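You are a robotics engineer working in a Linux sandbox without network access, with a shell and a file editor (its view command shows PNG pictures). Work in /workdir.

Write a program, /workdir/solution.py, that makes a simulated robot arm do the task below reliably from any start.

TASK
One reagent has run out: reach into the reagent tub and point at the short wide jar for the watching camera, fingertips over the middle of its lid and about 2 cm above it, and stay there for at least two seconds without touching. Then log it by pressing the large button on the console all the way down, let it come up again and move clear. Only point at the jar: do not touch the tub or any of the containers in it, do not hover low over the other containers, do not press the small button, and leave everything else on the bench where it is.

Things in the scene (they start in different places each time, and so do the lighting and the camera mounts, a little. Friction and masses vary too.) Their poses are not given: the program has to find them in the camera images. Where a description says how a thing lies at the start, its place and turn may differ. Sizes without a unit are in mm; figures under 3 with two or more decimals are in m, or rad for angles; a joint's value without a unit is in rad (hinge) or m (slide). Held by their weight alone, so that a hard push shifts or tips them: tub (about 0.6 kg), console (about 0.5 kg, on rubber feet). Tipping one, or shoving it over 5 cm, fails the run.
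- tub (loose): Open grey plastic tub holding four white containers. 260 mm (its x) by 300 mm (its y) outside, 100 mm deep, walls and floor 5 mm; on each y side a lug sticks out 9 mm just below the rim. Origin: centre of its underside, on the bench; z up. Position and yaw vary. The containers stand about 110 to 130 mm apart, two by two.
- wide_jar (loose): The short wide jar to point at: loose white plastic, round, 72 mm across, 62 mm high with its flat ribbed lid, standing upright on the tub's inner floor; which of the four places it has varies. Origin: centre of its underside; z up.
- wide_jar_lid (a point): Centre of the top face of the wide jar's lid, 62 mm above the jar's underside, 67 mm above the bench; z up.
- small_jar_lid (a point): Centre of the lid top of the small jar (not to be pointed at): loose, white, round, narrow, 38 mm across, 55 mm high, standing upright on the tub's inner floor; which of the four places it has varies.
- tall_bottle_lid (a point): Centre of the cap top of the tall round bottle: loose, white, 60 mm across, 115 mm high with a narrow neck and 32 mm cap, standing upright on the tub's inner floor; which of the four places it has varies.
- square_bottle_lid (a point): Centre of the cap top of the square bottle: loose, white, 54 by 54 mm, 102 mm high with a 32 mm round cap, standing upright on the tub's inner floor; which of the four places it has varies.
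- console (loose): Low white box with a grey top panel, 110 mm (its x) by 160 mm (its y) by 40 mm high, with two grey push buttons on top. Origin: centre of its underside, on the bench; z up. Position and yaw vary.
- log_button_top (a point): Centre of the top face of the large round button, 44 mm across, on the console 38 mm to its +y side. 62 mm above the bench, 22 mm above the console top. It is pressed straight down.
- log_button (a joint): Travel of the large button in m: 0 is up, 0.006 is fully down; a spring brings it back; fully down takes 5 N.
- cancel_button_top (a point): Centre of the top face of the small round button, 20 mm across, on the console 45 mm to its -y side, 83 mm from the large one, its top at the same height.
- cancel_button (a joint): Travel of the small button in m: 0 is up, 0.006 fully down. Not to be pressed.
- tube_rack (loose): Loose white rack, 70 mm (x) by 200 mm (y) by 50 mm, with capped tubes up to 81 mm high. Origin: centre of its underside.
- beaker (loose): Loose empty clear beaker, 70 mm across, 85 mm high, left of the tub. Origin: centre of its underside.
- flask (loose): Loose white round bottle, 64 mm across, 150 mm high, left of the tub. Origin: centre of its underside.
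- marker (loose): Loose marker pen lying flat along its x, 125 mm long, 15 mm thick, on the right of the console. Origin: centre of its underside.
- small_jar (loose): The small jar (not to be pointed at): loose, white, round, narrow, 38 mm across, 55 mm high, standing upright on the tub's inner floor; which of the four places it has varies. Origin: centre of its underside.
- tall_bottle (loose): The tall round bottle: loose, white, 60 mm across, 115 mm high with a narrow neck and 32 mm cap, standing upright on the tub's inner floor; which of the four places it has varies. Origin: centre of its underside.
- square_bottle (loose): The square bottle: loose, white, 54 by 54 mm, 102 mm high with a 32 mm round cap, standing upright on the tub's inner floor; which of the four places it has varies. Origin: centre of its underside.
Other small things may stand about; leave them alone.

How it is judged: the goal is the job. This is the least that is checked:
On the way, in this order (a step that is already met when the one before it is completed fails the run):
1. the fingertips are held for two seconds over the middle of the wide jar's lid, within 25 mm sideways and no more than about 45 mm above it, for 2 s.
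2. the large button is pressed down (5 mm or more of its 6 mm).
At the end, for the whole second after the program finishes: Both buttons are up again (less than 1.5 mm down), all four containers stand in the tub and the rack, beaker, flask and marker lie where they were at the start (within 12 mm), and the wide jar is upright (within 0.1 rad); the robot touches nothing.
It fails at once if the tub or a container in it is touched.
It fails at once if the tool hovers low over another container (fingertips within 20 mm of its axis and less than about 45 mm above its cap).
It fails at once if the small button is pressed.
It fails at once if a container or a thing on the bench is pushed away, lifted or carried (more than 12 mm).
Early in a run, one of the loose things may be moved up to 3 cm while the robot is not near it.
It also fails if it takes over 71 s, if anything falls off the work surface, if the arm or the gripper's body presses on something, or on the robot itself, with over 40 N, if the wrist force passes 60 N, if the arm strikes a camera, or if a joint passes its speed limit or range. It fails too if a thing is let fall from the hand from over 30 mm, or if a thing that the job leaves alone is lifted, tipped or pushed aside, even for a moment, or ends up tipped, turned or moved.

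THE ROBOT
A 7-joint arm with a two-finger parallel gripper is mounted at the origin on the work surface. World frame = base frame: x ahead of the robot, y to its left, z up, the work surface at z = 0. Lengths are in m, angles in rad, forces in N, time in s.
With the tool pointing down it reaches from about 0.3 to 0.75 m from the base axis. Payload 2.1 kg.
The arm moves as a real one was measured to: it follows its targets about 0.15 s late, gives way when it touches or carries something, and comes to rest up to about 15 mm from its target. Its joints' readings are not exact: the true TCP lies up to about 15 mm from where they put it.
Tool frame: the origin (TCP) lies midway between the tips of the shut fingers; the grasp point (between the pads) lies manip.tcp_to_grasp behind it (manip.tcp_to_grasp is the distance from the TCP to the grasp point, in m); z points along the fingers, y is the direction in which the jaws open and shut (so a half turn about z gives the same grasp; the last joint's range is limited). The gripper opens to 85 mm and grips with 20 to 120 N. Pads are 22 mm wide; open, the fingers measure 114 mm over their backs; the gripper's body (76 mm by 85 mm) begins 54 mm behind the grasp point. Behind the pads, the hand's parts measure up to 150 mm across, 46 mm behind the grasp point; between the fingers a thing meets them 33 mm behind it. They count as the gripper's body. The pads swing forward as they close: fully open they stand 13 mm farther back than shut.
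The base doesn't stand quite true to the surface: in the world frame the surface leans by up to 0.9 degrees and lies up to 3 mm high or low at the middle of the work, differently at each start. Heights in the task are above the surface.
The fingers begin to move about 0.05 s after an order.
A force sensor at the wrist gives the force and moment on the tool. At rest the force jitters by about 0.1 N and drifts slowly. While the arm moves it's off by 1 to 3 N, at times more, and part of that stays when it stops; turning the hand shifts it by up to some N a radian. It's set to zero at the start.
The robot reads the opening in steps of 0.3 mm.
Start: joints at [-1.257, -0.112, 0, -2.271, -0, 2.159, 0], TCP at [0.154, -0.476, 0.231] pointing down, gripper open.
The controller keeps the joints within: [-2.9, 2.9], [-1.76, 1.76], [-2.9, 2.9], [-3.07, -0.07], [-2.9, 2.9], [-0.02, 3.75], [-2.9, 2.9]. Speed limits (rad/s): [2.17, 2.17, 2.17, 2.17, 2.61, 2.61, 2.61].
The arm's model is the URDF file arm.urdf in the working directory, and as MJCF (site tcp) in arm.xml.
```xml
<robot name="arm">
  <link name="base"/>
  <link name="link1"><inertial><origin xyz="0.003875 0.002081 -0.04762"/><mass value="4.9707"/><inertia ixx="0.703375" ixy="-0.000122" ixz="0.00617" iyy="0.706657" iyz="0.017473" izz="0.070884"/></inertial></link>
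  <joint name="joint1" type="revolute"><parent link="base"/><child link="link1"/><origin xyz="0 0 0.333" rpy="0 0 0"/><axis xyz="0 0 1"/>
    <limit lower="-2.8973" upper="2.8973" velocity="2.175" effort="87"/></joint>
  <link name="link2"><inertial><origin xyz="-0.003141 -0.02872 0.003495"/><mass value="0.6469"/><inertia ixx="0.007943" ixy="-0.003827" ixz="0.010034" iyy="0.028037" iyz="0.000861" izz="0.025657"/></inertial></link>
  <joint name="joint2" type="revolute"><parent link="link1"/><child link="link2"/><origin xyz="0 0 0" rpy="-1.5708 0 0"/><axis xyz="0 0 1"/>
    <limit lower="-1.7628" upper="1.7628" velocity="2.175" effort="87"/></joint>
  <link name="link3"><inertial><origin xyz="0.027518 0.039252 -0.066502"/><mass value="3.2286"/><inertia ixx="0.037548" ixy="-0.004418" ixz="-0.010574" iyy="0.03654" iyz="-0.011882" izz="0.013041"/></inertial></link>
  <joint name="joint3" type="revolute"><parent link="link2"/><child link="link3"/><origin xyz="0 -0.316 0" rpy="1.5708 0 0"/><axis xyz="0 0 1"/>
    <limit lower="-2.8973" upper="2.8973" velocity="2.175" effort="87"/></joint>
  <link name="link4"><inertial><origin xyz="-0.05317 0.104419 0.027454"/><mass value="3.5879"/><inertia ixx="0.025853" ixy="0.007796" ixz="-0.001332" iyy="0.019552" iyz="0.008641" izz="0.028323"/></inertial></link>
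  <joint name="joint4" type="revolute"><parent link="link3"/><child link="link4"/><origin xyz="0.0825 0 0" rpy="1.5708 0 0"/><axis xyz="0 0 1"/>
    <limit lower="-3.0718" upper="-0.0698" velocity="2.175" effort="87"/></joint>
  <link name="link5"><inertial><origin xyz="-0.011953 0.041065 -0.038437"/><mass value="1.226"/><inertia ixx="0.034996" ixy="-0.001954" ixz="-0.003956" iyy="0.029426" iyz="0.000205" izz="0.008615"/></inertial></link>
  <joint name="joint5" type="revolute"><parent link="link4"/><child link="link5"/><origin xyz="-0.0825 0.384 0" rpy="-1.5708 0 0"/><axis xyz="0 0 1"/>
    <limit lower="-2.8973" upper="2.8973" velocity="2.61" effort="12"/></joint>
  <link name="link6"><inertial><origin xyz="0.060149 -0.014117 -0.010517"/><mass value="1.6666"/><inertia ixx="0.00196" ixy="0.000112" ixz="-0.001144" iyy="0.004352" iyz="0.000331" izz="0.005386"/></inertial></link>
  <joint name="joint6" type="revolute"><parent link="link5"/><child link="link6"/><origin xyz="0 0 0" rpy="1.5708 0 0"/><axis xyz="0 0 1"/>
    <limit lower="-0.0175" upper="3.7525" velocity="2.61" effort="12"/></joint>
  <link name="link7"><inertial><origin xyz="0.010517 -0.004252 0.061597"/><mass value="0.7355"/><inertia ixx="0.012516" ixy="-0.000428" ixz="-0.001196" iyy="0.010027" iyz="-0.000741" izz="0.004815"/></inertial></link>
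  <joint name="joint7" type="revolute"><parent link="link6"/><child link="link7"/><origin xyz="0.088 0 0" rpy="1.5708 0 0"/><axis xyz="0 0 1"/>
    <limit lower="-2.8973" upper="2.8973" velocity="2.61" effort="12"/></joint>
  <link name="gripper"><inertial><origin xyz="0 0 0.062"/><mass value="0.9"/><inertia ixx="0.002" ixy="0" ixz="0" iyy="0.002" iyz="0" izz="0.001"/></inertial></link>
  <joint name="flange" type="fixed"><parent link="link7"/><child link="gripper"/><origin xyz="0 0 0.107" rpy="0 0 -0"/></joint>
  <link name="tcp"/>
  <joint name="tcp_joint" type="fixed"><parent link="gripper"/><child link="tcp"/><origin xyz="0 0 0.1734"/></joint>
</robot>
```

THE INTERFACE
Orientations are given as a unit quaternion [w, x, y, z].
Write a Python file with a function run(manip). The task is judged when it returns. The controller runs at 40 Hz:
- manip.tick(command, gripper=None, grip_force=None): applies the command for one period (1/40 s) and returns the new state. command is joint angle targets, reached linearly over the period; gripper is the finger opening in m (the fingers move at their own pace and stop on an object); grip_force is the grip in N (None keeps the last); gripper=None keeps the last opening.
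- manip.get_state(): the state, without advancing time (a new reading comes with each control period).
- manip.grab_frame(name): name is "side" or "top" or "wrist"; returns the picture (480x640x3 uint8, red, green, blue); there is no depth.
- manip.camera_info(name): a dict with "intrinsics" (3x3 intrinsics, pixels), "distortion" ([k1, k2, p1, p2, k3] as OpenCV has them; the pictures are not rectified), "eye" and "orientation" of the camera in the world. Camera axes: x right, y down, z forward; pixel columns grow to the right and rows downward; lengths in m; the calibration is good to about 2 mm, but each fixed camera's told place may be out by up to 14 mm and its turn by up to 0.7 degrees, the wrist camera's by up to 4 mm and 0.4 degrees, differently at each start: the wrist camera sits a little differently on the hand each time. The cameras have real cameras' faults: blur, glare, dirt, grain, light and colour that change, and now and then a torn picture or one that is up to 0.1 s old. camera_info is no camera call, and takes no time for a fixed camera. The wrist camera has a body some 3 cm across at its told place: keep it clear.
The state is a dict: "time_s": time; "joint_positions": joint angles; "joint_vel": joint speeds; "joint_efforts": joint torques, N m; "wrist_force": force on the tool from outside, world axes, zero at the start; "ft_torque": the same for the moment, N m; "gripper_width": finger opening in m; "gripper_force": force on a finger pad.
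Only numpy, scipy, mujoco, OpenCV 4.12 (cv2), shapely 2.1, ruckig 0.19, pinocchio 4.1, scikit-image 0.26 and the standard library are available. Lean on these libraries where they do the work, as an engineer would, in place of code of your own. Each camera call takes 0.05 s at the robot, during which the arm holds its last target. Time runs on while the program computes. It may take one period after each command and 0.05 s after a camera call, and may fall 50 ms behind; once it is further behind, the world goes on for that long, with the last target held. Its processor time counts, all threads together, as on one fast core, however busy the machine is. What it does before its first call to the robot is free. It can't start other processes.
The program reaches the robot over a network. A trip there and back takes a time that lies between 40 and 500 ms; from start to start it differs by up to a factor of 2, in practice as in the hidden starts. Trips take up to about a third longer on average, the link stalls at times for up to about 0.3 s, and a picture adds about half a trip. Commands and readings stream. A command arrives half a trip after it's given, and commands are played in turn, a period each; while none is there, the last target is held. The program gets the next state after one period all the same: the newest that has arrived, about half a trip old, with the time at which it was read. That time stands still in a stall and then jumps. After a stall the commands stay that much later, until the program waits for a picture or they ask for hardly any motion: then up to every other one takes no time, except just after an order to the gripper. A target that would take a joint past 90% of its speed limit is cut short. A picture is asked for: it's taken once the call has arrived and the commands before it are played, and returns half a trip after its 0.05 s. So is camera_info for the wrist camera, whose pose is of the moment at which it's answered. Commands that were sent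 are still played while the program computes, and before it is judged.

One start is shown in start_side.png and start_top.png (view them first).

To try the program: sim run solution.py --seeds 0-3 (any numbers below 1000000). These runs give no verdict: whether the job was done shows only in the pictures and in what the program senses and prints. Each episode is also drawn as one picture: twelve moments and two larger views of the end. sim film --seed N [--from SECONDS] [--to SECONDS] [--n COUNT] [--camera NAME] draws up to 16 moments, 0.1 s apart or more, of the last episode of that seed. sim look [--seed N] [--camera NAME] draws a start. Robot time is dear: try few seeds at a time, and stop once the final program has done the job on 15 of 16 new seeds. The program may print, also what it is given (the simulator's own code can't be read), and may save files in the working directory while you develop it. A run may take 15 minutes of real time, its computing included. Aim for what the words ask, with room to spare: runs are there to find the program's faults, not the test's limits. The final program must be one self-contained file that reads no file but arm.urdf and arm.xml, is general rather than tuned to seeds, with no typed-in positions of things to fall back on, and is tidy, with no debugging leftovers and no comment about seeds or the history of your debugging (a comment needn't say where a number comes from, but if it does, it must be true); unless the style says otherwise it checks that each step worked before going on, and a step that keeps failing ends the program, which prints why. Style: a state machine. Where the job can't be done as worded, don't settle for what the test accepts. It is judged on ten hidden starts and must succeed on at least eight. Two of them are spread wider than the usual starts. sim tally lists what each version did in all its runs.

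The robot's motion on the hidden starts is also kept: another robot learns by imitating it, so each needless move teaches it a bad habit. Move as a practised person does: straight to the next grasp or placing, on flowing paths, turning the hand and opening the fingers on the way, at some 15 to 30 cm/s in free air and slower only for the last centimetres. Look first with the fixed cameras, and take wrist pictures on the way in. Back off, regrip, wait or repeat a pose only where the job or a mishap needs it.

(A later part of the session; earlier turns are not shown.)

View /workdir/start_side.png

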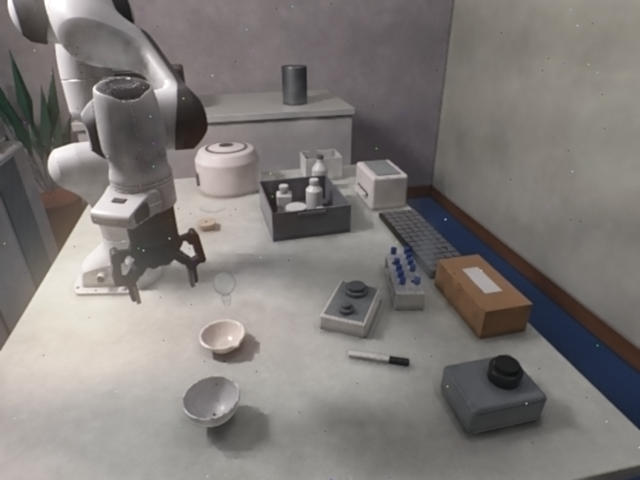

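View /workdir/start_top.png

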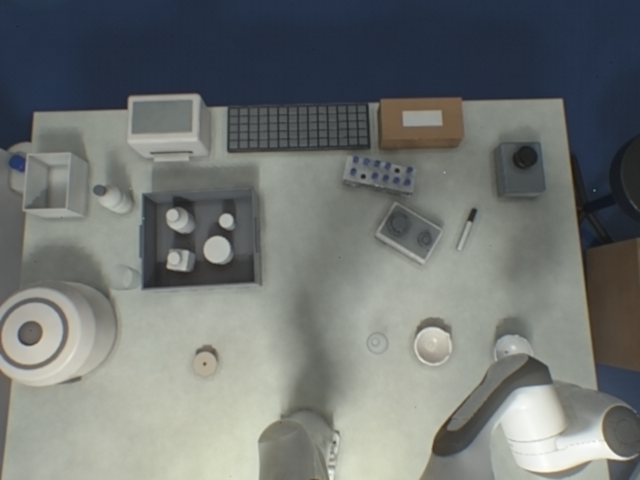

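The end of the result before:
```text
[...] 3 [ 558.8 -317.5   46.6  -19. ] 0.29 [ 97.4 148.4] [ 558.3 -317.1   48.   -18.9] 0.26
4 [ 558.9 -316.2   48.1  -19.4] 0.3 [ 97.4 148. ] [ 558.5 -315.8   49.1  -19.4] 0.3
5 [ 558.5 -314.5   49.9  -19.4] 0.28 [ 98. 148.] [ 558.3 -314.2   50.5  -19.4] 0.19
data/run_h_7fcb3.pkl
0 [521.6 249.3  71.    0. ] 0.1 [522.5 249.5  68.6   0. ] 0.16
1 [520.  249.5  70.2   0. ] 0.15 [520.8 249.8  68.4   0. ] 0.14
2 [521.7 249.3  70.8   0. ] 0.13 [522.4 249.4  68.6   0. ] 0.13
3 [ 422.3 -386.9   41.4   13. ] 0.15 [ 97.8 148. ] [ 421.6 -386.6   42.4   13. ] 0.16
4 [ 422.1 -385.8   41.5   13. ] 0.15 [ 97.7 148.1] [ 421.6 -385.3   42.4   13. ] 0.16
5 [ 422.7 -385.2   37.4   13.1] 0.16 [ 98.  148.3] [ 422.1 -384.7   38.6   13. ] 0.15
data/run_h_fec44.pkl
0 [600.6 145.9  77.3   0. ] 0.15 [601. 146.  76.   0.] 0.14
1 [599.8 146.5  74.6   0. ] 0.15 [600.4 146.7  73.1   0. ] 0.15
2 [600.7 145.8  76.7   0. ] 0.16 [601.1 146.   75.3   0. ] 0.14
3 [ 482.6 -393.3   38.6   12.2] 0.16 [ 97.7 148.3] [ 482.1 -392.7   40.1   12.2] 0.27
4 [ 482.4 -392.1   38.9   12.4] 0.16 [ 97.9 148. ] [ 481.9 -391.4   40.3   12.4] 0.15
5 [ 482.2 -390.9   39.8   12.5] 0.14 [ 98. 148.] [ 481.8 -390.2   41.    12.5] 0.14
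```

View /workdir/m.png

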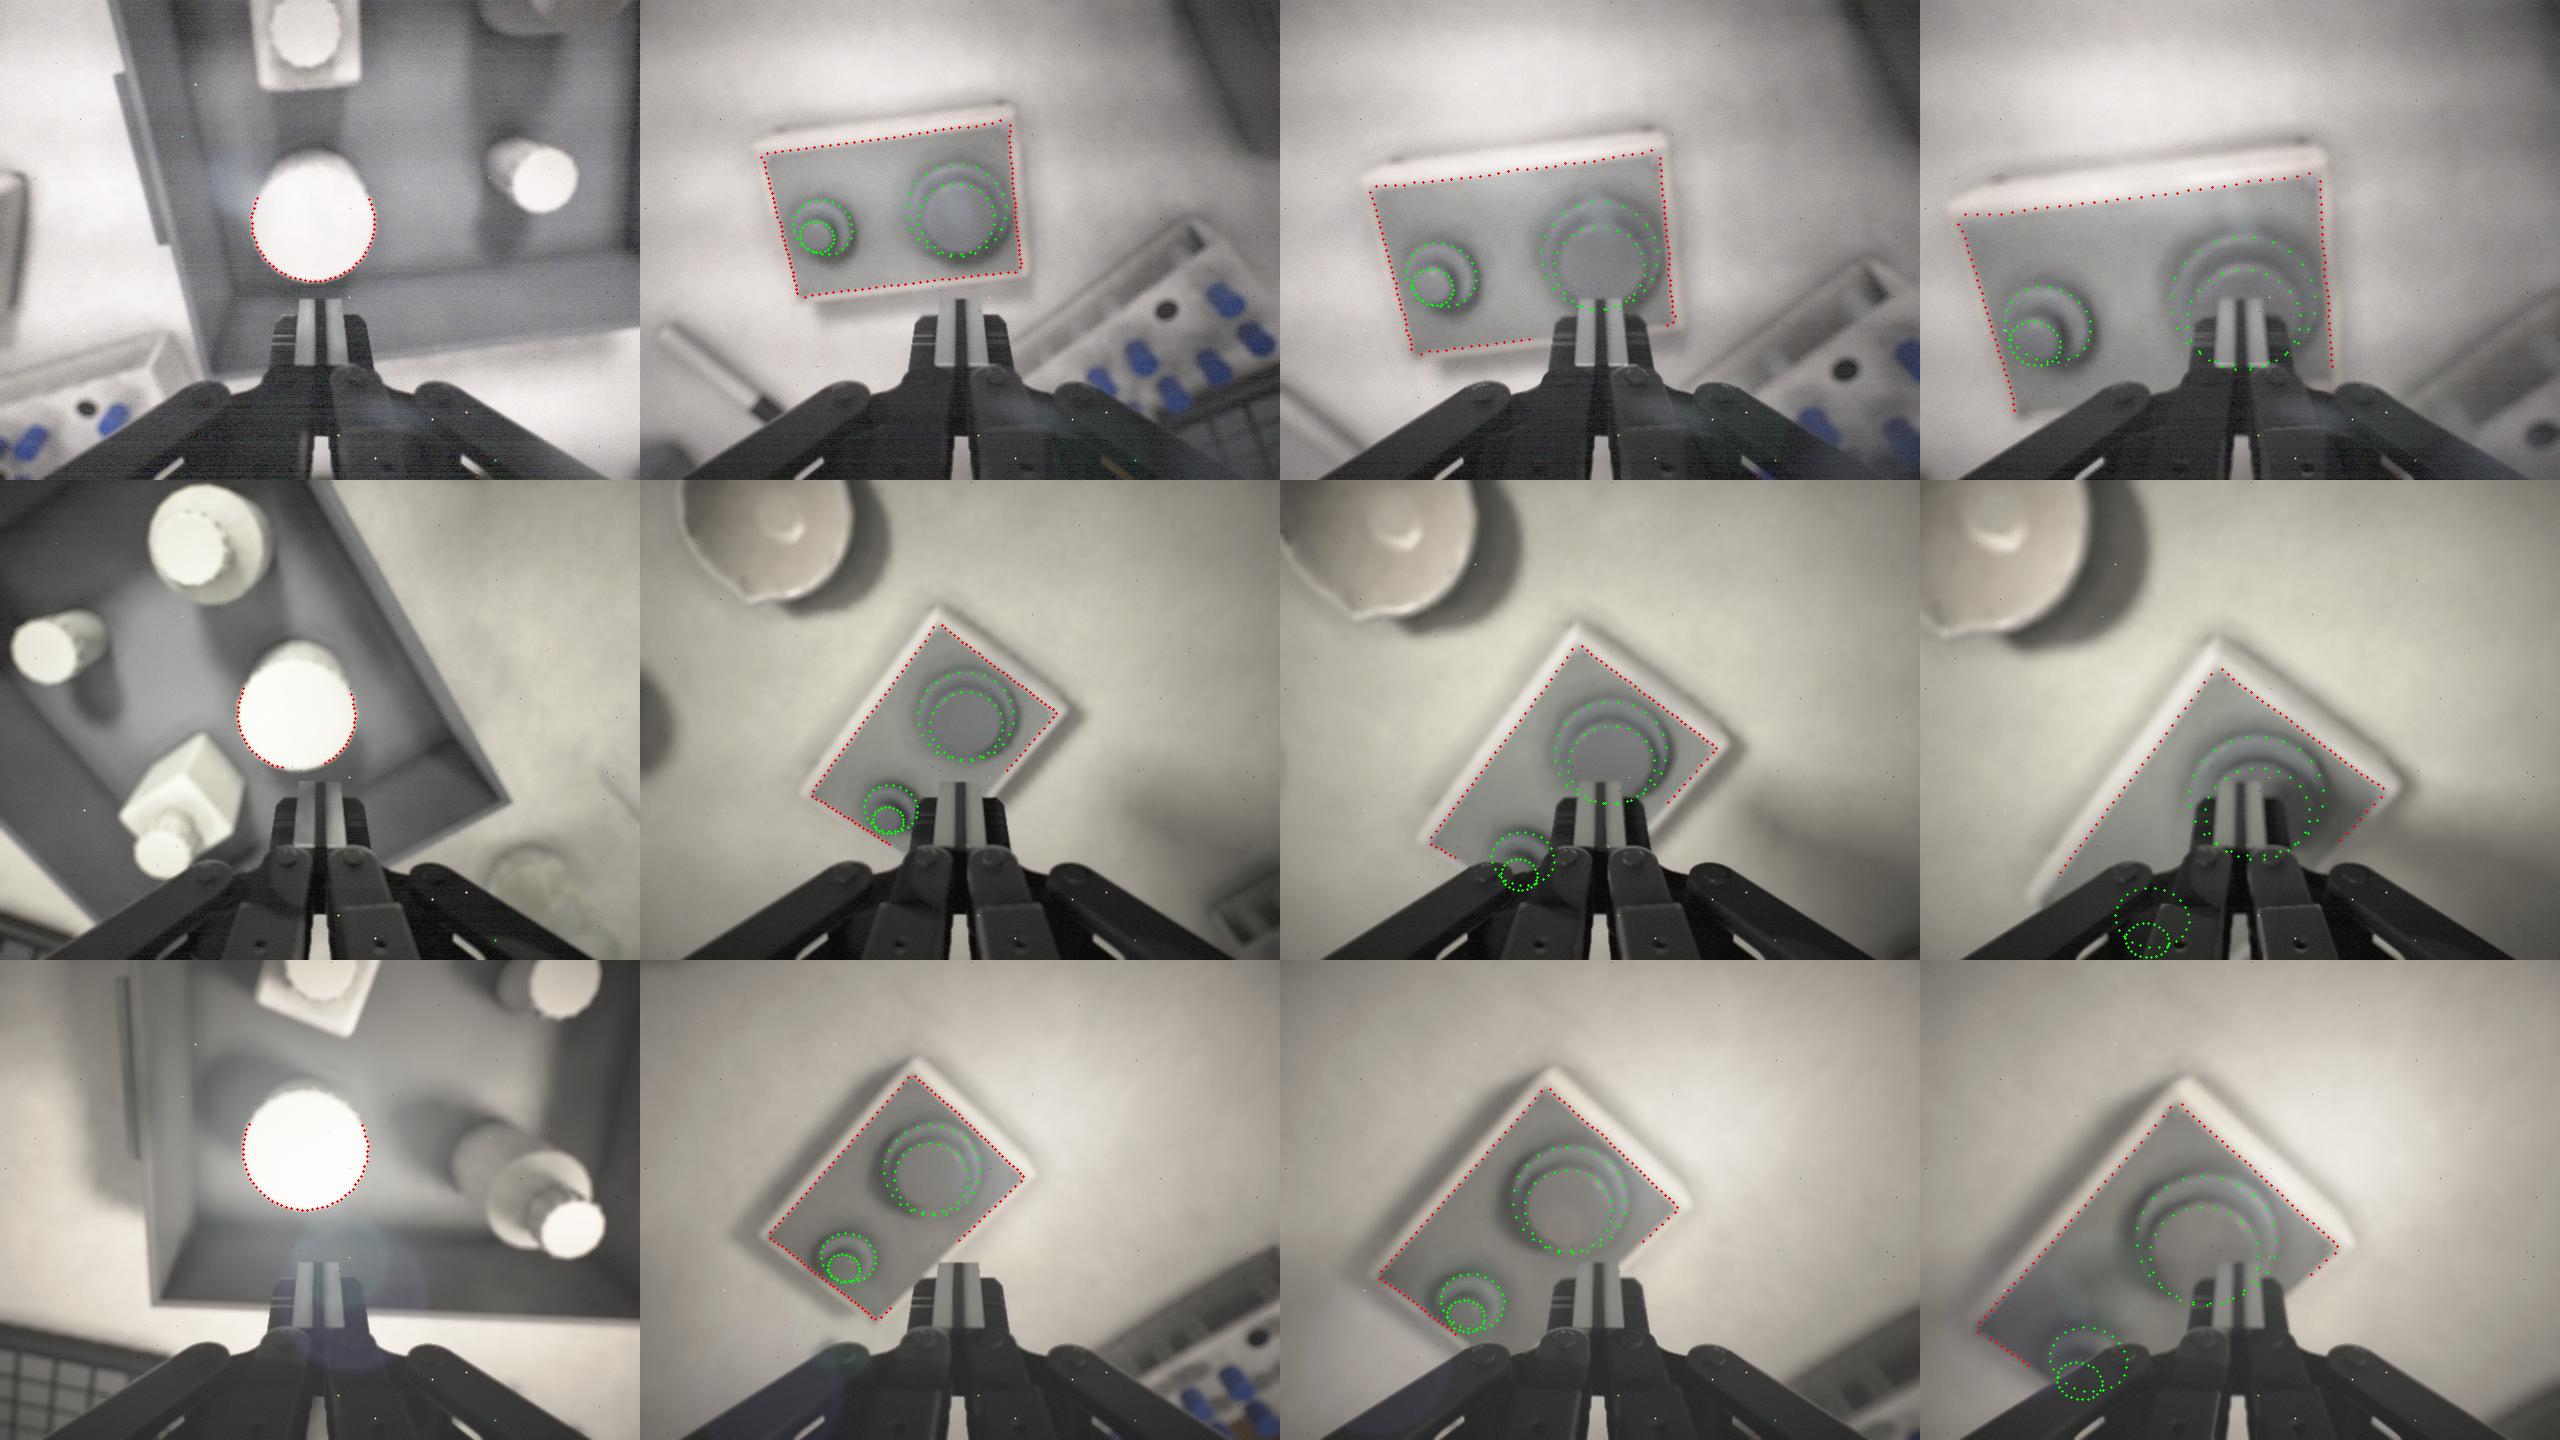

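```bash
cd /workdir; cat > solution.py <<'E'
"""Point at the wide jar in the reagent tub, then press the console's large button.

The top camera finds the jar and the console. The wrist camera measures each of them again on
the way in, relative to the hand, which cancels the errors of the fixed camera and of the joint
readings. The wrist force tells when the button is fully down. Units are m, rad, N and s.
"""
from dataclasses import dataclass
from enum import Enum, auto

import cv2
import mujoco
import numpy as np
import ruckig
from scipy.ndimage import gaussian_filter1d
from scipy.optimize import least_squares
from scipy.spatial.transform import Rotation

# The things.
LID_RADIUS = 0.036
LID_HEIGHT = 0.067
PANEL_SIZE = (0.098, 0.148)       # the grey panel within the console's white border
CONSOLE_SIZE = (0.110, 0.160)
PANEL_HEIGHT = 0.040
BUTTON_RISE = 0.022               # the button's top above the panel
BUTTON_TRAVEL = 0.006
LARGE_BUTTON_Y, LARGE_COLLAR_RADIUS = 0.038, 0.030
SMALL_BUTTON_Y, SMALL_COLLAR_RADIUS = -0.045, 0.018

# Seeing.
SEARCH_CORNERS = ((0.15, -0.70), (0.82, 0.70))    # the bench ahead of the robot
REACH = (0.28, 0.78)
WRIST_SEARCH = 0.085              # how far from its expected place a thing is looked for
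HEIGHT_TOLERANCE = 0.028          # how far from its nominal height a thing may be measured
HAND_OUTLINE = np.array([         # the shut hand in the wrist picture, with a margin, in pixels
    [280, 283], [360, 283], [385, 305], [390, 362], [450, 368], [640, 460], [640, 480],
    [0, 480], [0, 460], [190, 368], [250, 362], [255, 305]])
PICTURE_TRIES = 4

# Moving.
PERIOD = 1 / 40
TRAVEL_SPEED, DESCENT_SPEED, CREEP_SPEED = 0.27, 0.16, 0.02
ACCELERATION, JERK = 0.6, 3.0
CORNER_BLEND = 0.07
BASE_CLEARANCE = 0.38             # paths bow out to stay about this far from the base axis
TRAVEL_HEIGHT = 0.205             # well above the tallest container and the zone over its cap
UP = np.array([0.0, 0.0, 1.0])

# Pointing.
POINT_GAP = 0.020
POINT_TOLERANCE = 0.007
POINT_TIME = 2.4
POINT_TRIES = 4

# Pressing.
CREEP_GAP = 0.008                 # the slow approach begins this far above the button
PRESS_FORCE = 8.0                 # clearly more than the 5 N that hold the button fully down
PRESS_DEPTH_LIMIT = 0.030         # deepest target, below the button's top
PRESS_TIME = 0.3
FREE_FORCE = 3.5
CLEAR_GAP = 0.09
PRESS_TRIES = 3


class StepFailed(Exception):
    """A step of the job could not be done; the message says why."""


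# ---------------------------------------------------------------------------------- seeing

def turn(yaw):
    return np.array([[np.cos(yaw), -np.sin(yaw)], [np.sin(yaw), np.cos(yaw)]])


def place(pose, points):
    """World points of flat model points at pose = (x, y, z, yaw)."""
    xy = points @ turn(pose[3]).T + pose[:2]
    return np.concatenate([xy, np.full(xy.shape[:-1] + (1,), pose[2])], axis=-1)


def circle(radius, count, centre_y=0.0):
    """An outline: rows of (x, y, outward normal x, outward normal y)."""
    angles = np.linspace(0, 2 * np.pi, count, endpoint=False)
    normals = np.c_[np.cos(angles), np.sin(angles)]
    return np.c_[radius * normals + [0, centre_y], normals]


def rectangle(size, count):
    """An outline with `count` points on each side."""
    along = np.linspace(-0.92, 0.92, count)[:, None]
    return np.vstack([np.c_[(normal + along * normal[::-1]) * size / 2, np.tile(normal, (count, 1))]
                      for normal in np.array([[1.0, 0], [-1, 0], [0, 1], [0, -1]])])


# In these outlines the normals point from dark to bright.
INWARD = [1, 1, -1, -1]
LID_OUTLINE = circle(LID_RADIUS, 72) * INWARD
PANEL_OUTLINE = rectangle(PANEL_SIZE, 30)
CONSOLE_OUTLINE = np.vstack([PANEL_OUTLINE, rectangle(CONSOLE_SIZE, 12) * INWARD])


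@dataclass
class View:
    """A grey picture and the camera that took it."""
    grey: np.ndarray
    intrinsics: np.ndarray
    distortion: np.ndarray
    eye: np.ndarray
    axes: np.ndarray
    unhidden: np.ndarray

    @classmethod
    def of(cls, picture, info, eye, axes, hidden=None):
        grey = cv2.GaussianBlur(cv2.cvtColor(picture, cv2.COLOR_RGB2GRAY).astype(np.float32), (0, 0), 0.6)
        unhidden = np.zeros(grey.shape, np.uint8)
        unhidden[4:-4, 4:-4] = 1
        if hidden is not None:
            cv2.fillPoly(unhidden, [hidden], 0)
        return cls(grey, np.asarray(info["intrinsics"], float), np.asarray(info["distortion"], float),
                   eye, axes, unhidden)

    def pixels(self, points):
        local = (points - self.eye) @ self.axes
        xy = local[..., :2] / local[..., 2:]
        r2 = xy[..., :1] ** 2 + xy[..., 1:] ** 2
        k1, k2, _, _, k3 = self.distortion
        xy = xy * (1 + r2 * (k1 + r2 * (k2 + r2 * k3)))
        return (xy * self.intrinsics.diagonal()[:2] + self.intrinsics[:2, 2]).astype(np.float32)

    def sample(self, points):
        """Brightness and visibility at a two-dimensional array of world points."""
        pixels = self.pixels(points)
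        return (cv2.remap(self.grey, pixels, None, cv2.INTER_LINEAR, borderMode=cv2.BORDER_REPLICATE),
                cv2.remap(self.unhidden, pixels, None, cv2.INTER_NEAREST) > 0)


class EdgeMap:
    """Edge directions of a view, laid out on a level plane, for matching outlines."""

    def __init__(self, view, corners, height, step, softness):
        low, high = corners
        x, y = np.meshgrid(np.arange(low[0], high[0], step), np.arange(low[1], high[1], step))
        self.points = np.dstack([x, y, np.full_like(x, height)])
        self.step = step
        grey, visible = view.sample(self.points)
        image = cv2.GaussianBlur(np.log(grey + 10), (0, 0), 0.7)
        slopes = [cv2.Sobel(image, -1, *order, scale=1 / 8) * visible for order in ((1, 0), (0, 1))]
        norm = np.sqrt(slopes[0] ** 2 + slopes[1] ** 2 + softness ** 2)
        self.field = [slope / norm for slope in slopes]

    def match(self, outline, yaw=0.0):
        """For each cell, how well the outline centred there fits: 1 is perfect."""
        cells = np.round(outline[:, :2] @ turn(yaw).T / self.step).astype(int)
        normals = outline[:, 2:] @ turn(yaw).T / len(outline)
        half = np.abs(cells).max()
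        kernels = np.zeros((2, 2 * half + 1, 2 * half + 1), np.float32)
        for kernel, weights in zip(kernels, normals.T):
            np.add.at(kernel, (cells[:, 1] + half, cells[:, 0] + half), weights)
        return sum(cv2.filter2D(part, -1, kernel, borderType=cv2.BORDER_CONSTANT)
                   for part, kernel in zip(self.field, kernels))

    def clutter(self, width):
        """For each cell, the mean edge strength in a square around it."""
        cells = int(width / self.step) | 1
        return cv2.blur(np.hypot(*self.field), (cells, cells))

    def peaks(self, scores, count):
        """The best cells within the arm's reach, some way apart."""
        distance = np.hypot(self.points[..., 0], self.points[..., 1])
        scores = np.where((distance > REACH[0]) & (distance < REACH[1]), scores, -1).astype(np.float32)
        for _ in range(count):
            row, column = np.unravel_index(scores.argmax(), scores.shape)
            yield row, column
            cv2.circle(scores, (int(column), int(row)), int(0.02 / self.step), -1, cv2.FILLED)


def fit_outline(view, outline, pose, slack):
    """Refine pose = (x, y, z, yaw) on the picture's edges; the apparent size gives z.

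    Returns the pose and the share of the visible outline that has an edge within `slack`.
    """
    points, normals = outline[:, :2], outline[:, 2:]
    rows = np.arange(len(outline))
    for span in (0.008, 0.005, 0.004):
        offsets = np.linspace(-span, span, 41)
        probes = place(pose, points[:, None] + offsets[:, None] * normals[:, None])
        grey, visible = view.sample(probes)
        slopes = gaussian_filter1d(grey ** 2.2, 0.001 / (offsets[1] - offsets[0]), order=1, mode="nearest")
        best = slopes.argmax(axis=1)
        strength = slopes[rows, best]
        seen = visible[rows, best] & visible[:, len(offsets) // 2]
        found = seen & (best > 0) & (best < len(offsets) - 1) & (strength > 0.15 * np.median(strength))
        if found.sum() < 0.35 * len(outline):
            return pose, 0.0
        rays = probes[rows, best][found] - view.eye

        def misses(trial):
            hits = view.eye[:2] + rays[:, :2] * (trial[2] - view.eye[2]) / rays[:, 2:]
            return (((hits - trial[:2]) @ turn(trial[3]) - points[found]) * normals[found]).sum(axis=1)

        def residuals(trial, yaw=pose[3]):
            # The last term keeps the yaw of a round outline from wandering.
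            return np.append(misses(trial), 0.01 * (trial[3] - yaw))

        pose = least_squares(residuals, pose, loss="cauchy", f_scale=slack / 2, max_nfev=15).x
    return pose, np.sum(np.abs(misses(pose)) < slack) / seen.sum()


def around(centre, margin):
    return centre[:2] - margin, centre[:2] + margin


def spot_lid(view, corners, height, step):
    """Centre of the wide jar's lid, a plain bright disc on a dark ground, or None."""
    edges = EdgeMap(view, corners, height, step, softness=0.05)
    scores = edges.match(LID_OUTLINE) - edges.clutter(1.2 * LID_RADIUS)
    cell = next(edges.peaks(scores, 1))
    return edges.points[cell] if scores[cell] > 0.35 else None


def measure_lid(view, expected):
    """Centre of the wide jar's lid in a wrist view, in three dimensions, or None."""
    centre = spot_lid(view, around(expected, WRIST_SEARCH + LID_RADIUS), expected[2], 0.0025)
    if centre is None:
        return None
    # On the camera's side the lid's edge merges with the jar's white wall: leave that arc out.
    away = (centre - view.eye)[:2]
    arc = LID_OUTLINE[LID_OUTLINE[:, :2] @ away > -0.5 * LID_RADIUS * np.linalg.norm(away)]
    pose, support = fit_outline(view, arc, np.append(centre, 0.0), slack=0.001)
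    return pose[:3] if support > 0.7 and abs(pose[2] - LID_HEIGHT) < HEIGHT_TOLERANCE else None


def collar_evidence(view, pose):
    """How much the brightness varies across the place where `pose` puts the large collar."""
    spokes = circle(1.0, 48)[:, None, 2:]
    radii = np.linspace(0.7, 1.15, 12)[:, None] * LARGE_COLLAR_RADIUS
    grey, visible = view.sample(place(pose + [0, 0, 0.008, 0], spokes * radii + [0, LARGE_BUTTON_Y]))
    whole = visible.all(axis=1)
    return np.median(np.log(grey[whole] + 10).std(axis=1)) if whole.sum() > 12 else np.nan


def find_console(view, corners, yaws, step, slack, candidates):
    """Pose of the console's panel and how clearly its ends differ (1: not at all), or None."""
    edges = EdgeMap(view, corners, PANEL_HEIGHT, step, softness=0.015)
    scores = np.array([edges.match(CONSOLE_OUTLINE, yaw) for yaw in yaws])
    fits = [fit_outline(view, PANEL_OUTLINE,
                        np.append(edges.points[cell], yaws[scores[:, cell[0], cell[1]].argmax()]), slack)
            for cell in edges.peaks(scores.max(axis=0), candidates)]
    pose, support = max(fits, key=lambda fit: fit[1])
    DBG.append([f[1] for f in fits])
    if support < 0.7:
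        return None
    turned = pose + [0, 0, 0, np.pi]
    ratio = collar_evidence(view, pose) / collar_evidence(view, turned)
    return (pose, ratio) if ratio >= 1 else (turned, 1 / ratio)

DBG=[]

def spot_console(view):
    """Pose of the console's panel in the top view, or None."""
    found = find_console(view, SEARCH_CORNERS, np.radians(np.arange(0, 180, 6)), 0.003, 0.002, 6)
    if found is None:
        return None
    # From so far away the known height is better than the one that the apparent size gives.
    pose = found[0]
    ray = pose[:3] - view.eye
    return np.append(view.eye + ray * (PANEL_HEIGHT - view.eye[2]) / ray[2], pose[3])


def measure_console(view, expected):
    """Pose of the console's panel in a wrist view, or None."""
    found = find_console(view, around(expected, WRIST_SEARCH + 0.09),
                         expected[3] + np.radians(np.arange(-24, 25, 4)), 0.003, 0.0012, 2)
    if found is None:
        return None
    pose, clarity = found
    DBG.append(clarity)
    return pose if clarity > 1.3 and abs(pose[2] - PANEL_HEIGHT) < HEIGHT_TOLERANCE else None


def large_button(console):
    return place(console, np.array([0.0, LARGE_BUTTON_Y])) + BUTTON_RISE * UP


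# ---------------------------------------------------------------------------------- moving

def rounded(waypoints):
    """A dense path along the waypoints, with its corners rounded."""
    waypoints = np.asarray(waypoints, float)
    t = np.linspace(0, 1, 40)[:, None]
    path = [waypoints[:1]]
    last = len(waypoints) - 1
    for i in range(1, last):
        corner, cuts = waypoints[i], []
        for j in (i - 1, i + 1):
            leg = waypoints[j] - corner
            share = 1.0 if j in (0, last) else 0.5
            cuts.append(corner + leg * min(share, CORNER_BLEND / max(np.linalg.norm(leg), 1e-9)))
        path.append((1 - t) ** 2 * cuts[0] + 2 * t * (1 - t) * corner + t ** 2 * cuts[1])
    return np.vstack(path + [waypoints[-1:]])


def crossing(start, goal):
    """A dense straight path, bowed outwards if it would pass close to the base."""
    t = np.linspace(0, 1, 200)[:, None]
    middle = (start + goal) / 2
    radius = np.linalg.norm(middle[:2])
    bow = np.append(middle[:2], 0) * max(BASE_CLEARANCE / radius - 1, 0)
    return start + t * (goal - start) + 4 * t * (1 - t) * bow


def above(point, height):
    return np.array([point[0], point[1], height])


class Robot:
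    """The arm with its fingers shut and pointing down, and its cameras."""

    FREE_JOINTS = [0, 1, 3, 4, 5, 6]    # the third joint stays put, which keeps the elbow up

    def __init__(self, manip):
        self.model = mujoco.MjModel.from_xml_path("arm.xml")
        self.data = mujoco.MjData(self.model)
        self.manip = manip
        self.wrist_info = manip.camera_info("wrist")
        self.state = manip.get_state()
        self.command = np.array(self.state["joint_positions"], float)
        self.target, axes = self.forward(self.command)
        eye, camera_axes = self.camera_pose(self.wrist_info)
        self.mount = axes.T @ (eye - self.target), axes.T @ camera_axes

    @staticmethod
    def camera_pose(info):
        return (np.asarray(info["eye"], float),
                Rotation.from_quat(info["orientation"], scalar_first=True).as_matrix())

    def forward(self, joints):
        self.data.qpos[:] = joints
        mujoco.mj_kinematics(self.model, self.data)
        site = self.data.site("tcp")
        return site.xpos.copy(), site.xmat.reshape(3, 3).copy()

    def inverse(self, point):
        """Joints for the fingertips at `point`, the hand turned along with the base."""
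        c, s = point[:2] / np.linalg.norm(point[:2])
        wanted = np.array([[c, s, 0], [s, -c, 0], [0, 0, -1]])
        joints, jacobian = self.command.copy(), np.zeros((6, 7))
        for _ in range(2):
            position, axes = self.forward(joints)
            mujoco.mj_comPos(self.model, self.data)
            mujoco.mj_jacSite(self.model, self.data, jacobian[:3], jacobian[3:], self.model.site("tcp").id)
            error = np.r_[point - position, Rotation.from_matrix(wanted @ axes.T).as_rotvec()]
            joints[self.FREE_JOINTS] += np.linalg.solve(jacobian[:, self.FREE_JOINTS], error)
        if np.abs(joints - self.command).max() > 2.0 * PERIOD:
            raise StepFailed(f"the arm cannot reach {point.round(3)} smoothly")
        return joints

    @property
    def time(self):
        return self.state["time_s"]

    @property
    def tip(self):
        return self.forward(self.state["joint_positions"])[0]

    @property
    def force(self):
        return np.asarray(self.state["wrist_force"], float)

    def step(self, point):
        self.command, self.target = self.inverse(point), point
        self.state = self.manip.tick(self.command, gripper=0.0)

    def hold(self, seconds):
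        for _ in range(round(seconds / PERIOD)):
            self.step(self.target)

    def settle(self):
        """Hold the target until the fingertips have all but stopped."""
        for _ in range(round(1.0 / PERIOD)):
            time, tip = self.time, self.tip
            self.step(self.target)
            if self.time > time and np.linalg.norm(self.tip - tip) < 0.01 * (self.time - time):
                return

    def follow(self, path, speed, end_speed=0.0):
        """Move along a dense path with a jerk-limited speed profile."""
        lengths = np.r_[0, np.cumsum(np.linalg.norm(np.diff(path, axis=0), axis=1))]
        wanted, profile = ruckig.InputParameter(1), ruckig.Trajectory(1)
        wanted.target_position, wanted.target_velocity = [lengths[-1]], [end_speed]
        wanted.max_velocity, wanted.max_acceleration, wanted.max_jerk = [speed], [ACCELERATION], [JERK]
        ruckig.Ruckig(1).calculate(wanted, profile)
        for time in np.linspace(0, profile.duration, int(profile.duration / PERIOD) + 2)[1:]:
            length = profile.at_time(time)[0][0]
            self.step(np.array([np.interp(length, lengths, axis) for axis in path.T]))

    def top_view(self):
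        info = self.manip.camera_info("top")
        return View.of(self.manip.grab_frame("top"), info, *self.camera_pose(info))

    def wrist_view(self):
        picture = self.manip.grab_frame("wrist")
        self.state = self.manip.get_state()
        tip, axes = self.forward(self.state["joint_positions"])
        return View.of(picture, self.wrist_info, tip + axes @ self.mount[0], axes @ self.mount[1], HAND_OUTLINE)


# --------------------------------------------------------------------------------- the job

class State(Enum):
    SURVEY = auto()
    GO_TO_JAR = auto()
    REACH_IN = auto()
    POINT = auto()
    GO_TO_CONSOLE = auto()
    PRESS = auto()
    RELEASE = auto()
    DONE = auto()


class Job:
    """The state machine: each handler does one step, checks it and returns the next state."""

    def __init__(self, manip):
        self.robot = Robot(manip)
        self.lid = None
        self.console = None
        self.force_zero = None
        self.pressed = False
        self.presses = 0

    def run(self):
        handlers = {
            State.SURVEY: self.survey,
            State.GO_TO_JAR: self.go_to_jar,
            State.REACH_IN: self.reach_in,
            State.POINT: self.point,
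            State.GO_TO_CONSOLE: self.go_to_console,
            State.PRESS: self.press,
            State.RELEASE: self.release,
        }
        state = State.SURVEY
        try:
            while state is not State.DONE:
                state = handlers[state]()
            print("Done: pointed at the wide jar and logged it.")
        except StepFailed as reason:
            print(f"Gave up in {state.name}: {reason}.")

    def look(self, take_view, find, what):
        """Take pictures until `find` gets a result from one."""
        for _ in range(PICTURE_TRIES):
            found = find(take_view())
            if found is not None:
                return found
        raise StepFailed(f"{what} was not found in {PICTURE_TRIES} pictures")

    def look_at_lid(self):
        self.lid = self.look(self.robot.wrist_view, lambda view: measure_lid(view, self.lid), "the wide jar")

    def look_at_console(self):
        self.console = self.look(self.robot.wrist_view, lambda view: measure_console(view, self.console),
                                 "the console")

    def survey(self):
        def find_both(view):
            lid, console = spot_lid(view, SEARCH_CORNERS, LID_HEIGHT, 0.0025), spot_console(view)
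            return None if lid is None or console is None else (lid, console)

        self.lid, self.console = self.look(self.robot.top_view, find_both, "the wide jar or the console")
        return State.GO_TO_JAR

    def go_to_jar(self):
        robot = self.robot
        robot.follow(crossing(robot.target, above(self.lid, TRAVEL_HEIGHT)), TRAVEL_SPEED)
        if robot.state["gripper_width"] > 0.003:
            raise StepFailed("the fingers did not shut")
        self.look_at_lid()
        return State.REACH_IN

    def reach_in(self):
        robot = self.robot
        goal = self.lid + POINT_GAP * UP
        robot.follow(rounded([robot.target, above(goal, robot.target[2]), goal]), DESCENT_SPEED)
        return State.POINT

    def point(self):
        robot = self.robot
        for _ in range(POINT_TRIES):
            robot.settle()
            since = robot.time
            self.look_at_lid()
            error = self.lid + POINT_GAP * UP - robot.tip
            print("err", error.round(4), self.lid.round(4))
            if np.linalg.norm(error) < POINT_TOLERANCE:
                robot.hold(POINT_TIME - (robot.time - since))
                return State.GO_TO_CONSOLE
            robot.follow(rounded([robot.target, robot.target + error]), 2 * CREEP_SPEED)
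        raise StepFailed("the fingertips did not come to rest over the lid")

    def go_to_console(self):
        robot = self.robot
        height = max(TRAVEL_HEIGHT, self.lid[2] - LID_HEIGHT + TRAVEL_HEIGHT)
        goal = above(large_button(self.console), TRAVEL_HEIGHT)
        robot.follow(rounded([robot.target, above(robot.target, height), goal]), TRAVEL_SPEED)
        self.look_at_console()
        return State.PRESS

    def press(self):
        robot = self.robot
        self.presses += 1
        self.force_zero = robot.force
        button = large_button(self.console)
        print("button", button.round(4))
        robot.follow(rounded([robot.target, above(button, robot.target[2]), button + CREEP_GAP * UP]),
                     DESCENT_SPEED, end_speed=CREEP_SPEED)
        while self.push() < PRESS_FORCE and robot.target[2] > button[2] - PRESS_DEPTH_LIMIT:
            robot.step(robot.target - CREEP_SPEED * PERIOD * UP)
        robot.hold(PRESS_TIME)
        depth = button[2] - robot.tip[2]
        print("press", self.push(), depth, (robot.tip-button).round(4))
        self.pressed = self.push() > PRESS_FORCE - 1 and abs(depth - BUTTON_TRAVEL) < 0.008
        return State.RELEASE

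    def push(self):
        """The force with which the fingertips press down."""
        return (self.robot.force - self.force_zero)[2]

    def release(self):
        robot = self.robot
        robot.follow(rounded([robot.target, above(robot.target, large_button(self.console)[2] + CLEAR_GAP)]), DESCENT_SPEED)
        robot.settle()
        if abs(self.push()) > FREE_FORCE:
            raise StepFailed("the hand did not come free of the button")
        if self.pressed:
            return State.DONE
        if self.presses == PRESS_TRIES:
            raise StepFailed(f"the button did not go fully down in {PRESS_TRIES} tries")
        self.look_at_console()
        return State.PRESS


def run(manip):
    Job(manip).run()
E
cat > dev/t4.py <<'E'
import sys,pickle,time,glob; sys.path.insert(0,'.')
import solution as S
from solution import *
np.set_printoptions(precision=3,suppress=True,linewidth=200)
info=pickle.load(open('data/probe.pkl','rb'))['top'][0]
for s in range(len(glob.glob('data/top/*'))):
    v=View.of(cv2.imread(f'data/top/{s}.png')[...,::-1].copy(),info,*Robot.camera_pose(info));t=time.time()
    l=spot_lid(v,SEARCH_CORNERS,LID_HEIGHT,.0025);c=spot_console(v)
    print(s,l,c,np.array(S.DBG[-1]).round(2),None if c is None else (round(collar_evidence(v,c)/collar_evidence(v,c+[0,0,0,np.pi]),1),'FLIP' if np.cos(c[3])<0 else ''),round(time.time()-t,2))
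E
python dev/t4.py
```

```text
0 [0.5   0.285 0.067] [ 0.448 -0.197  0.04   0.191] [1.   0.76 0.78 0.83 0.59 0.73] (np.float32(1.1), '') 0.39
1 [0.573 0.17  0.067] [ 0.583 -0.336  0.04   0.348] [1.   0.59 0.65 0.67 0.7  0.66] (np.float32(1.4), '') 0.37
2 [0.6   0.142 0.067] [ 0.471 -0.368  0.04   0.197] [0.99 0.7  0.72 0.62 0.62 0.69] (np.float32(1.1), '') 0.37
3 [0.588 0.097 0.067] [ 0.431 -0.28   0.04   6.13 ] [1.   0.65 0.75 0.62 0.69 0.59] (np.float32(1.4), '') 0.4
4 [0.563 0.077 0.067] [ 0.472 -0.392  0.04   3.082] [1.   0.8  0.72 0.73 0.7  0.66] (np.float32(1.2), 'FLIP') 0.4
5 [0.55  0.34  0.067] [ 0.554 -0.221  0.04   0.436] [1.   0.85 0.76 0.73 0.68 0.73] (np.float32(1.6), '') 0.41
6 [ 0.543 -0.015  0.067] [ 0.542 -0.305  0.04   2.783] [1.   0.82 0.74 0.7  0.58 0.62] (np.float32(1.2), 'FLIP') 0.38
7 [0.48  0.142 0.067] [ 0.54  -0.351  0.04   0.28 ] [1.   0.74 0.72 0.89 0.82 0.75] (np.float32(1.3), '') 0.36
8 [0.523 0.237 0.067] [ 0.488 -0.35   0.04   5.892] [1.   0.81 0.66 0.72 0.62 0.72] (np.float32(1.6), '') 0.37
9 [0.553 0.187 0.067] [ 0.605 -0.306  0.04  -0.029] [1.   0.68 0.72 0.57 0.77 0.75] (np.float32(1.4), '') 0.36
10 [0.495 0.22  0.067] [ 0.489 -0.212  0.04   5.835] [1.   0.71 0.72 0.68 0.5  0.68] (np.float32(1.9), '') 0.37
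11 [0.513 0.215 0.067] [ 0.415 -0.39   0.04   0.236] [0.92 0.82 0.77 0.82 0.67 0.51] (np.float32(1.5), '') 0.38
12 [0.505 0.17  0.067] [ 0.496 -0.247  0.04   3.067] [0.99 0.78 0.72 0.64 0.79 0.62] (np.float32(1.0), 'FLIP') 0.38
13 [0.623 0.045 0.067] [ 0.568 -0.185  0.04   0.139] [0.99 0.72 0.76 0.65 0.78 0.54] (np.float32(1.5), '') 0.38
14 [0.483 0.245 0.067] [ 0.608 -0.363  0.04   2.635] [1.   0.66 0.65 0.78 0.72 0.69] (np.float32(1.1), 'FLIP') 0.38
15 [0.448 0.187 0.067] [ 0.515 -0.16   0.04   3.717] [1.   0.49 0.64 0.78 0.68 0.74] (np.float32(0.9), 'FLIP') 0.37
16 [0.558 0.11  0.067] [ 0.422 -0.412  0.04   2.911] [0.97 0.8  0.79 0.61 0.72 0.7 ] (np.float32(0.8), 'FLIP') 0.38
17 [0.518 0.125 0.067] [ 0.586 -0.322  0.04   0.491] [1.   0.78 0.72 0.86 0.68 0.69] (np.float32(1.2), '') 0.38
18 [0.5   0.135 0.067] [ 0.463 -0.458  0.04   5.441] [1.   0.74 0.71 0.74 0.59 0.7 ] (np.float32(1.1), '') 0.37
19 [0.413 0.225 0.067] [ 0.451 -0.388  0.04   3.189] [0.98 0.81 0.67 0.75 0.61 0.6 ] (np.float32(1.0), 'FLIP') 0.37
20 [0.513 0.202 0.067] [ 0.494 -0.415  0.04   5.958] [1.   0.77 0.7  0.61 0.62 0.73] (np.float32(1.8), '') 0.37
21 [0.568 0.17  0.067] [ 0.472 -0.227  0.04   0.144] [1.   0.74 0.68 0.76 0.6  0.72] (np.float32(1.5), '') 0.39
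22 [0.548 0.065 0.067] [ 0.474 -0.381  0.04  -0.014] [1.   0.64 0.78 0.69 0.6  0.67] (np.float32(1.2), '') 0.46
23 [0.563 0.32  0.067] [ 0.46  -0.272  0.04   5.665] [0.7  0.82 0.68 0.61 0.9  0.62] (np.float32(3.2), '') 0.38
24 [ 0.53  -0.033  0.067] [ 0.446 -0.269  0.04   3.515] [1.   0.68 0.78 0.78 0.66 0.69] (np.float32(1.0), 'FLIP') 0.47
25 [0.458 0.04  0.067] [ 0.497 -0.277  0.04   2.898] [0.98 0.71 0.61 0.7  0.62 0.56] (np.float32(1.1), 'FLIP') 0.38
26 [0.528 0.22  0.067] [ 0.551 -0.253  0.04   0.088] [1.   0.74 0.68 0.76 0.75 0.65] (np.float32(1.1), '') 0.37
27 [0.538 0.092 0.067] [ 0.39  -0.305  0.04   0.335] [1.   0.69 0.57 0.57 0.82 0.68] (np.float32(0.9), '') 0.39
28 [0.568 0.045 0.067] [ 0.501 -0.293  0.04   3.71 ] [0.99 0.7  0.59 0.7  0.56 0.76] (np.float32(1.2), 'FLIP') 0.64
29 [0.455 0.052 0.067] [ 0.426 -0.376  0.04   5.807] [1.   0.77 0.78 0.55 0.66 0.57] (np.float32(1.6), '') 0.61
30 [0.535 0.205 0.067] [ 0.566 -0.285  0.04   2.859] [1.   0.65 0.66 0.58 0.52 0.73] (np.float32(1.0), 'FLIP') 0.51
31 [0.555 0.035 0.067] [ 0.451 -0.31   0.04   3.153] [0.73 0.74 0.63 0.63 0.68 0.68] (np.float32(1.2), 'FLIP') 0.44
32 [0.528 0.057 0.067] [ 0.495 -0.192  0.04   0.387] [1.   0.78 0.69 0.79 0.61 0.76] (np.float32(1.2), '') 0.41
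33 [0.453 0.112 0.067] [ 0.514 -0.351  0.04   5.839] [1.   0.77 0.76 0.87 0.75 0.68] (np.float32(1.3), '') 0.49
34 [0.528 0.165 0.067] [ 0.55  -0.186  0.04   3.297] [1.   0.63 0.72 0.55 0.65 0.69] (np.float32(0.9), 'FLIP') 0.54
35 [0.585 0.092 0.067] [ 0.428 -0.313  0.04   2.626] [1.   0.72 0.76 0.73 0.72 0.77] (np.float32(1.2), 'FLIP') 0.47
36 [0.638 0.042 0.067] [ 0.469 -0.266  0.04   3.264] [0.99 0.71 0.61 0.72 0.78 0.72] (np.float32(1.2), 'FLIP') 0.42
37 [0.603 0.277 0.067] [ 0.395 -0.337  0.04   2.294] [1.   0.68 0.76 0.72 0.62 0.68] (np.float32(1.0), 'FLIP') 0.36
38 [ 0.473 -0.053  0.067] [ 0.479 -0.436  0.04   5.89 ] [1.   0.71 0.72 0.65 0.67 0.78] (np.float32(1.3), '') 0.37
39 [0.48  0.17  0.067] [ 0.453 -0.243  0.04   3.17 ] [0.98 0.69 0.61 0.7  0.65 0.67] (np.float32(2.1), 'FLIP') 0.42
40 [ 0.568 -0.013  0.067] [ 0.442 -0.427  0.04   5.945] [1.   0.78 0.72 0.75 0.67 0.69] (np.float32(2.5), '') 0.43
41 [0.605 0.24  0.067] [ 0.522 -0.349  0.04   0.071] [1.   0.66 0.72 0.66 0.71 0.57] (np.float32(1.0), '') 0.41
42 [0.47  0.11  0.067] [ 0.633 -0.196  0.04   0.027] [1.   0.68 0.65 0.66 0.61 0.65] (np.float32(1.1), '') 0.37
43 [ 0.528 -0.013  0.067] [ 0.535 -0.355  0.04   2.657] [1.   0.78 0.73 0.75 0.68 0.66] (np.float32(1.1), 'FLIP') 0.41
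44 [0.475 0.072 0.067] [ 0.532 -0.346  0.04   0.024] [1.   0.65 0.76 0.68 0.65 0.61] (np.float32(1.7), '') 0.39
45 [0.488 0.27  0.067] [ 0.552 -0.34   0.04   6.131] [1.   0.8  0.65 0.72 0.74 0.67] (np.float32(1.3), '') 0.44
46 [ 0.663 -0.045  0.067] [ 0.411 -0.416  0.04   6.029] [0.99 0.86 0.67 0.68 0.46 0.66] (np.float32(1.6), '') 0.41
47 [0.633 0.142 0.067] [ 0.537 -0.435  0.04   3.683] [0.97 0.7  0.67 0.82 0.84 0.69] (np.float32(1.2), 'FLIP') 0.42
48 [0.445 0.142 0.067] [ 0.57  -0.392  0.04   3.056] [1.   0.69 0.75 0.65 0.71 0.82] (np.float32(0.9), 'FLIP') 0.47
49 [0.473 0.262 0.067] [ 0.498 -0.359  0.04   0.001] [1.   0.82 0.65 0.63 0.72 0.61] (np.float32(1.3), '') 0.6
50 [0.558 0.167 0.067] [ 0.524 -0.256  0.04   6.127] [1.   0.67 0.77 0.74 0.64 0.61] (np.float32(1.0), '') 0.51
51 [0.523 0.027 0.067] [ 0.431 -0.435  0.04   6.216] [1.   0.67 0.69 0.71 0.78 0.68] (np.float32(1.7), '') 0.51
52 [0.565 0.167 0.067] [ 0.508 -0.312  0.04   5.737] [1.   0.62 0.68 0.72 0.73 0.57] (np.float32(1.4), '') 0.51
53 [0.65  0.132 0.067] [ 0.558 -0.227  0.04   3.564] [1.   0.78 0.87 0.63 0.77 0.52] (np.float32(1.1), 'FLIP') 0.45
54 [0.533 0.145 0.067] [ 0.44  -0.245  0.04   0.54 ] [1.   0.8  0.68 0.72 0.7  0.75] (np.float32(2.1), '') 0.42
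55 [0.535 0.102 0.067] [ 0.434 -0.401  0.04  -0.019] [1.   0.76 0.66 0.68 0.63 0.58] (np.float32(2.4), '') 0.41
56 [0.583 0.025 0.067] [ 0.627 -0.344  0.04  -0.045] [1.   0.71 0.74 0.54 0.62 0.78] (np.float32(1.9), '') 0.41
57 [0.485 0.102 0.067] [ 0.538 -0.274  0.04   0.228] [1.   0.82 0.72 0.62 0.64 0.6 ] (np.float32(1.6), '') 0.45
58 [0.533 0.257 0.067] [ 0.489 -0.442  0.04   6.009] [1.   0.79 0.74 0.72 0.74 0.78] (np.float32(1.5), '') 0.44
59 [0.543 0.165 0.067] [ 0.503 -0.245  0.04   5.929] [1.   0.8  0.75 0.63 0.64 0.62] (np.float32(1.2), '') 0.39
60 [0.515 0.017 0.067] [ 0.426 -0.358  0.04   0.035] [0.99 0.65 0.67 0.58 0.72 0.78] (np.float32(1.6), '') 0.46
61 [0.573 0.042 0.067] [ 0.496 -0.28   0.04   3.581] [1.   0.82 0.66 0.73 0.77 0.8 ] (np.float32(1.0), 'FLIP') 0.48
62 [0.635 0.19  0.067] [ 0.464 -0.31   0.04   5.966] [0.99 0.77 0.63 0.85 0.78 0.62] (np.float32(1.2), '') 0.5
63 [0.573 0.08  0.067] [ 0.395 -0.239  0.04   6.145] [0.99 0.6  0.73 0.61 0.68 0.54] (np.float32(1.9), '') 0.52
64 [0.68  0.167 0.067] [ 0.531 -0.404  0.04   2.541] [0.99 0.77 0.73 0.79 0.72 0.6 ] (np.float32(0.9), 'FLIP') 0.45
65 [0.553 0.05  0.067] [ 0.581 -0.39   0.04   6.202] [0.98 0.67 0.73 0.62 0.63 0.7 ] (np.float32(1.1), '') 0.5
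66 [0.483 0.217 0.067] [ 0.446 -0.426  0.04   6.027] [1.   0.81 0.72 0.7  0.7  0.65] (np.float32(1.2), '') 0.43
67 [0.53  0.06  0.067] [ 0.369 -0.339  0.04   2.596] [1.   0.71 0.75 0.74 0.76 0.8 ] (np.float32(1.0), 'FLIP') 0.42
68 [0.533 0.232 0.067] [ 0.415 -0.372  0.04   6.173] [0.96 0.74 0.64 0.67 0.78 0.68] (np.float32(1.0), '') 0.4
69 [0.613 0.235 0.067] [ 0.57  -0.228  0.04   0.07 ] [1.   0.66 0.7  0.68 0.72 0.72] (np.float32(0.9), '') 0.39
70 [0.52  0.132 0.067] [ 0.584 -0.306  0.04   0.452] [1.   0.72 0.71 0.76 0.69 0.76] (np.float32(1.4), '') 0.41
71 [0.668 0.097 0.067] [ 0.447 -0.238  0.04   3.213] [1.   0.68 0.69 0.73 0.68 0.52] (np.float32(1.2), 'FLIP') 0.39
72 [0.555 0.117 0.067] [ 0.434 -0.223  0.04   0.301] [1.   0.81 0.71 0.68 0.66 0.65] (np.float32(1.8), '') 0.38
73 [0.54  0.075 0.067] [ 0.533 -0.44   0.04   3.561] [0.98 0.77 0.79 0.66 0.82 0.66] (np.float32(0.9), 'FLIP') 0.4
74 [0.57  0.105 0.067] [ 0.489 -0.329  0.04  -0.042] [1.   0.66 0.73 0.72 0.62 0.7 ] (np.float32(1.6), '') 0.41
75 [ 0.523 -0.008  0.067] [ 0.549 -0.348  0.04   6.226] [0.99 0.64 0.6  0.74 0.72 0.73] (np.float32(1.3), '') 0.41
76 [0.578 0.205 0.067] [ 0.52  -0.186  0.04   3.303] [1.   0.77 0.75 0.75 0.66 0.66] (np.float32(1.6), 'FLIP') 0.39
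77 [0.545 0.11  0.067] [ 0.433 -0.36   0.04   0.324] [1.   0.69 0.68 0.68 0.84 0.77] (np.float32(1.2), '') 0.4
78 [0.538 0.265 0.067] [ 0.524 -0.231  0.04   6.226] [1.   0.72 0.79 0.7  0.7  0.66] (np.float32(1.7), '') 0.37
79 [ 0.56  -0.028  0.067] [ 0.519 -0.262  0.04   5.976] [1.   0.74 0.69 0.71 0.82 0.78] (np.float32(1.2), '') 0.36
```

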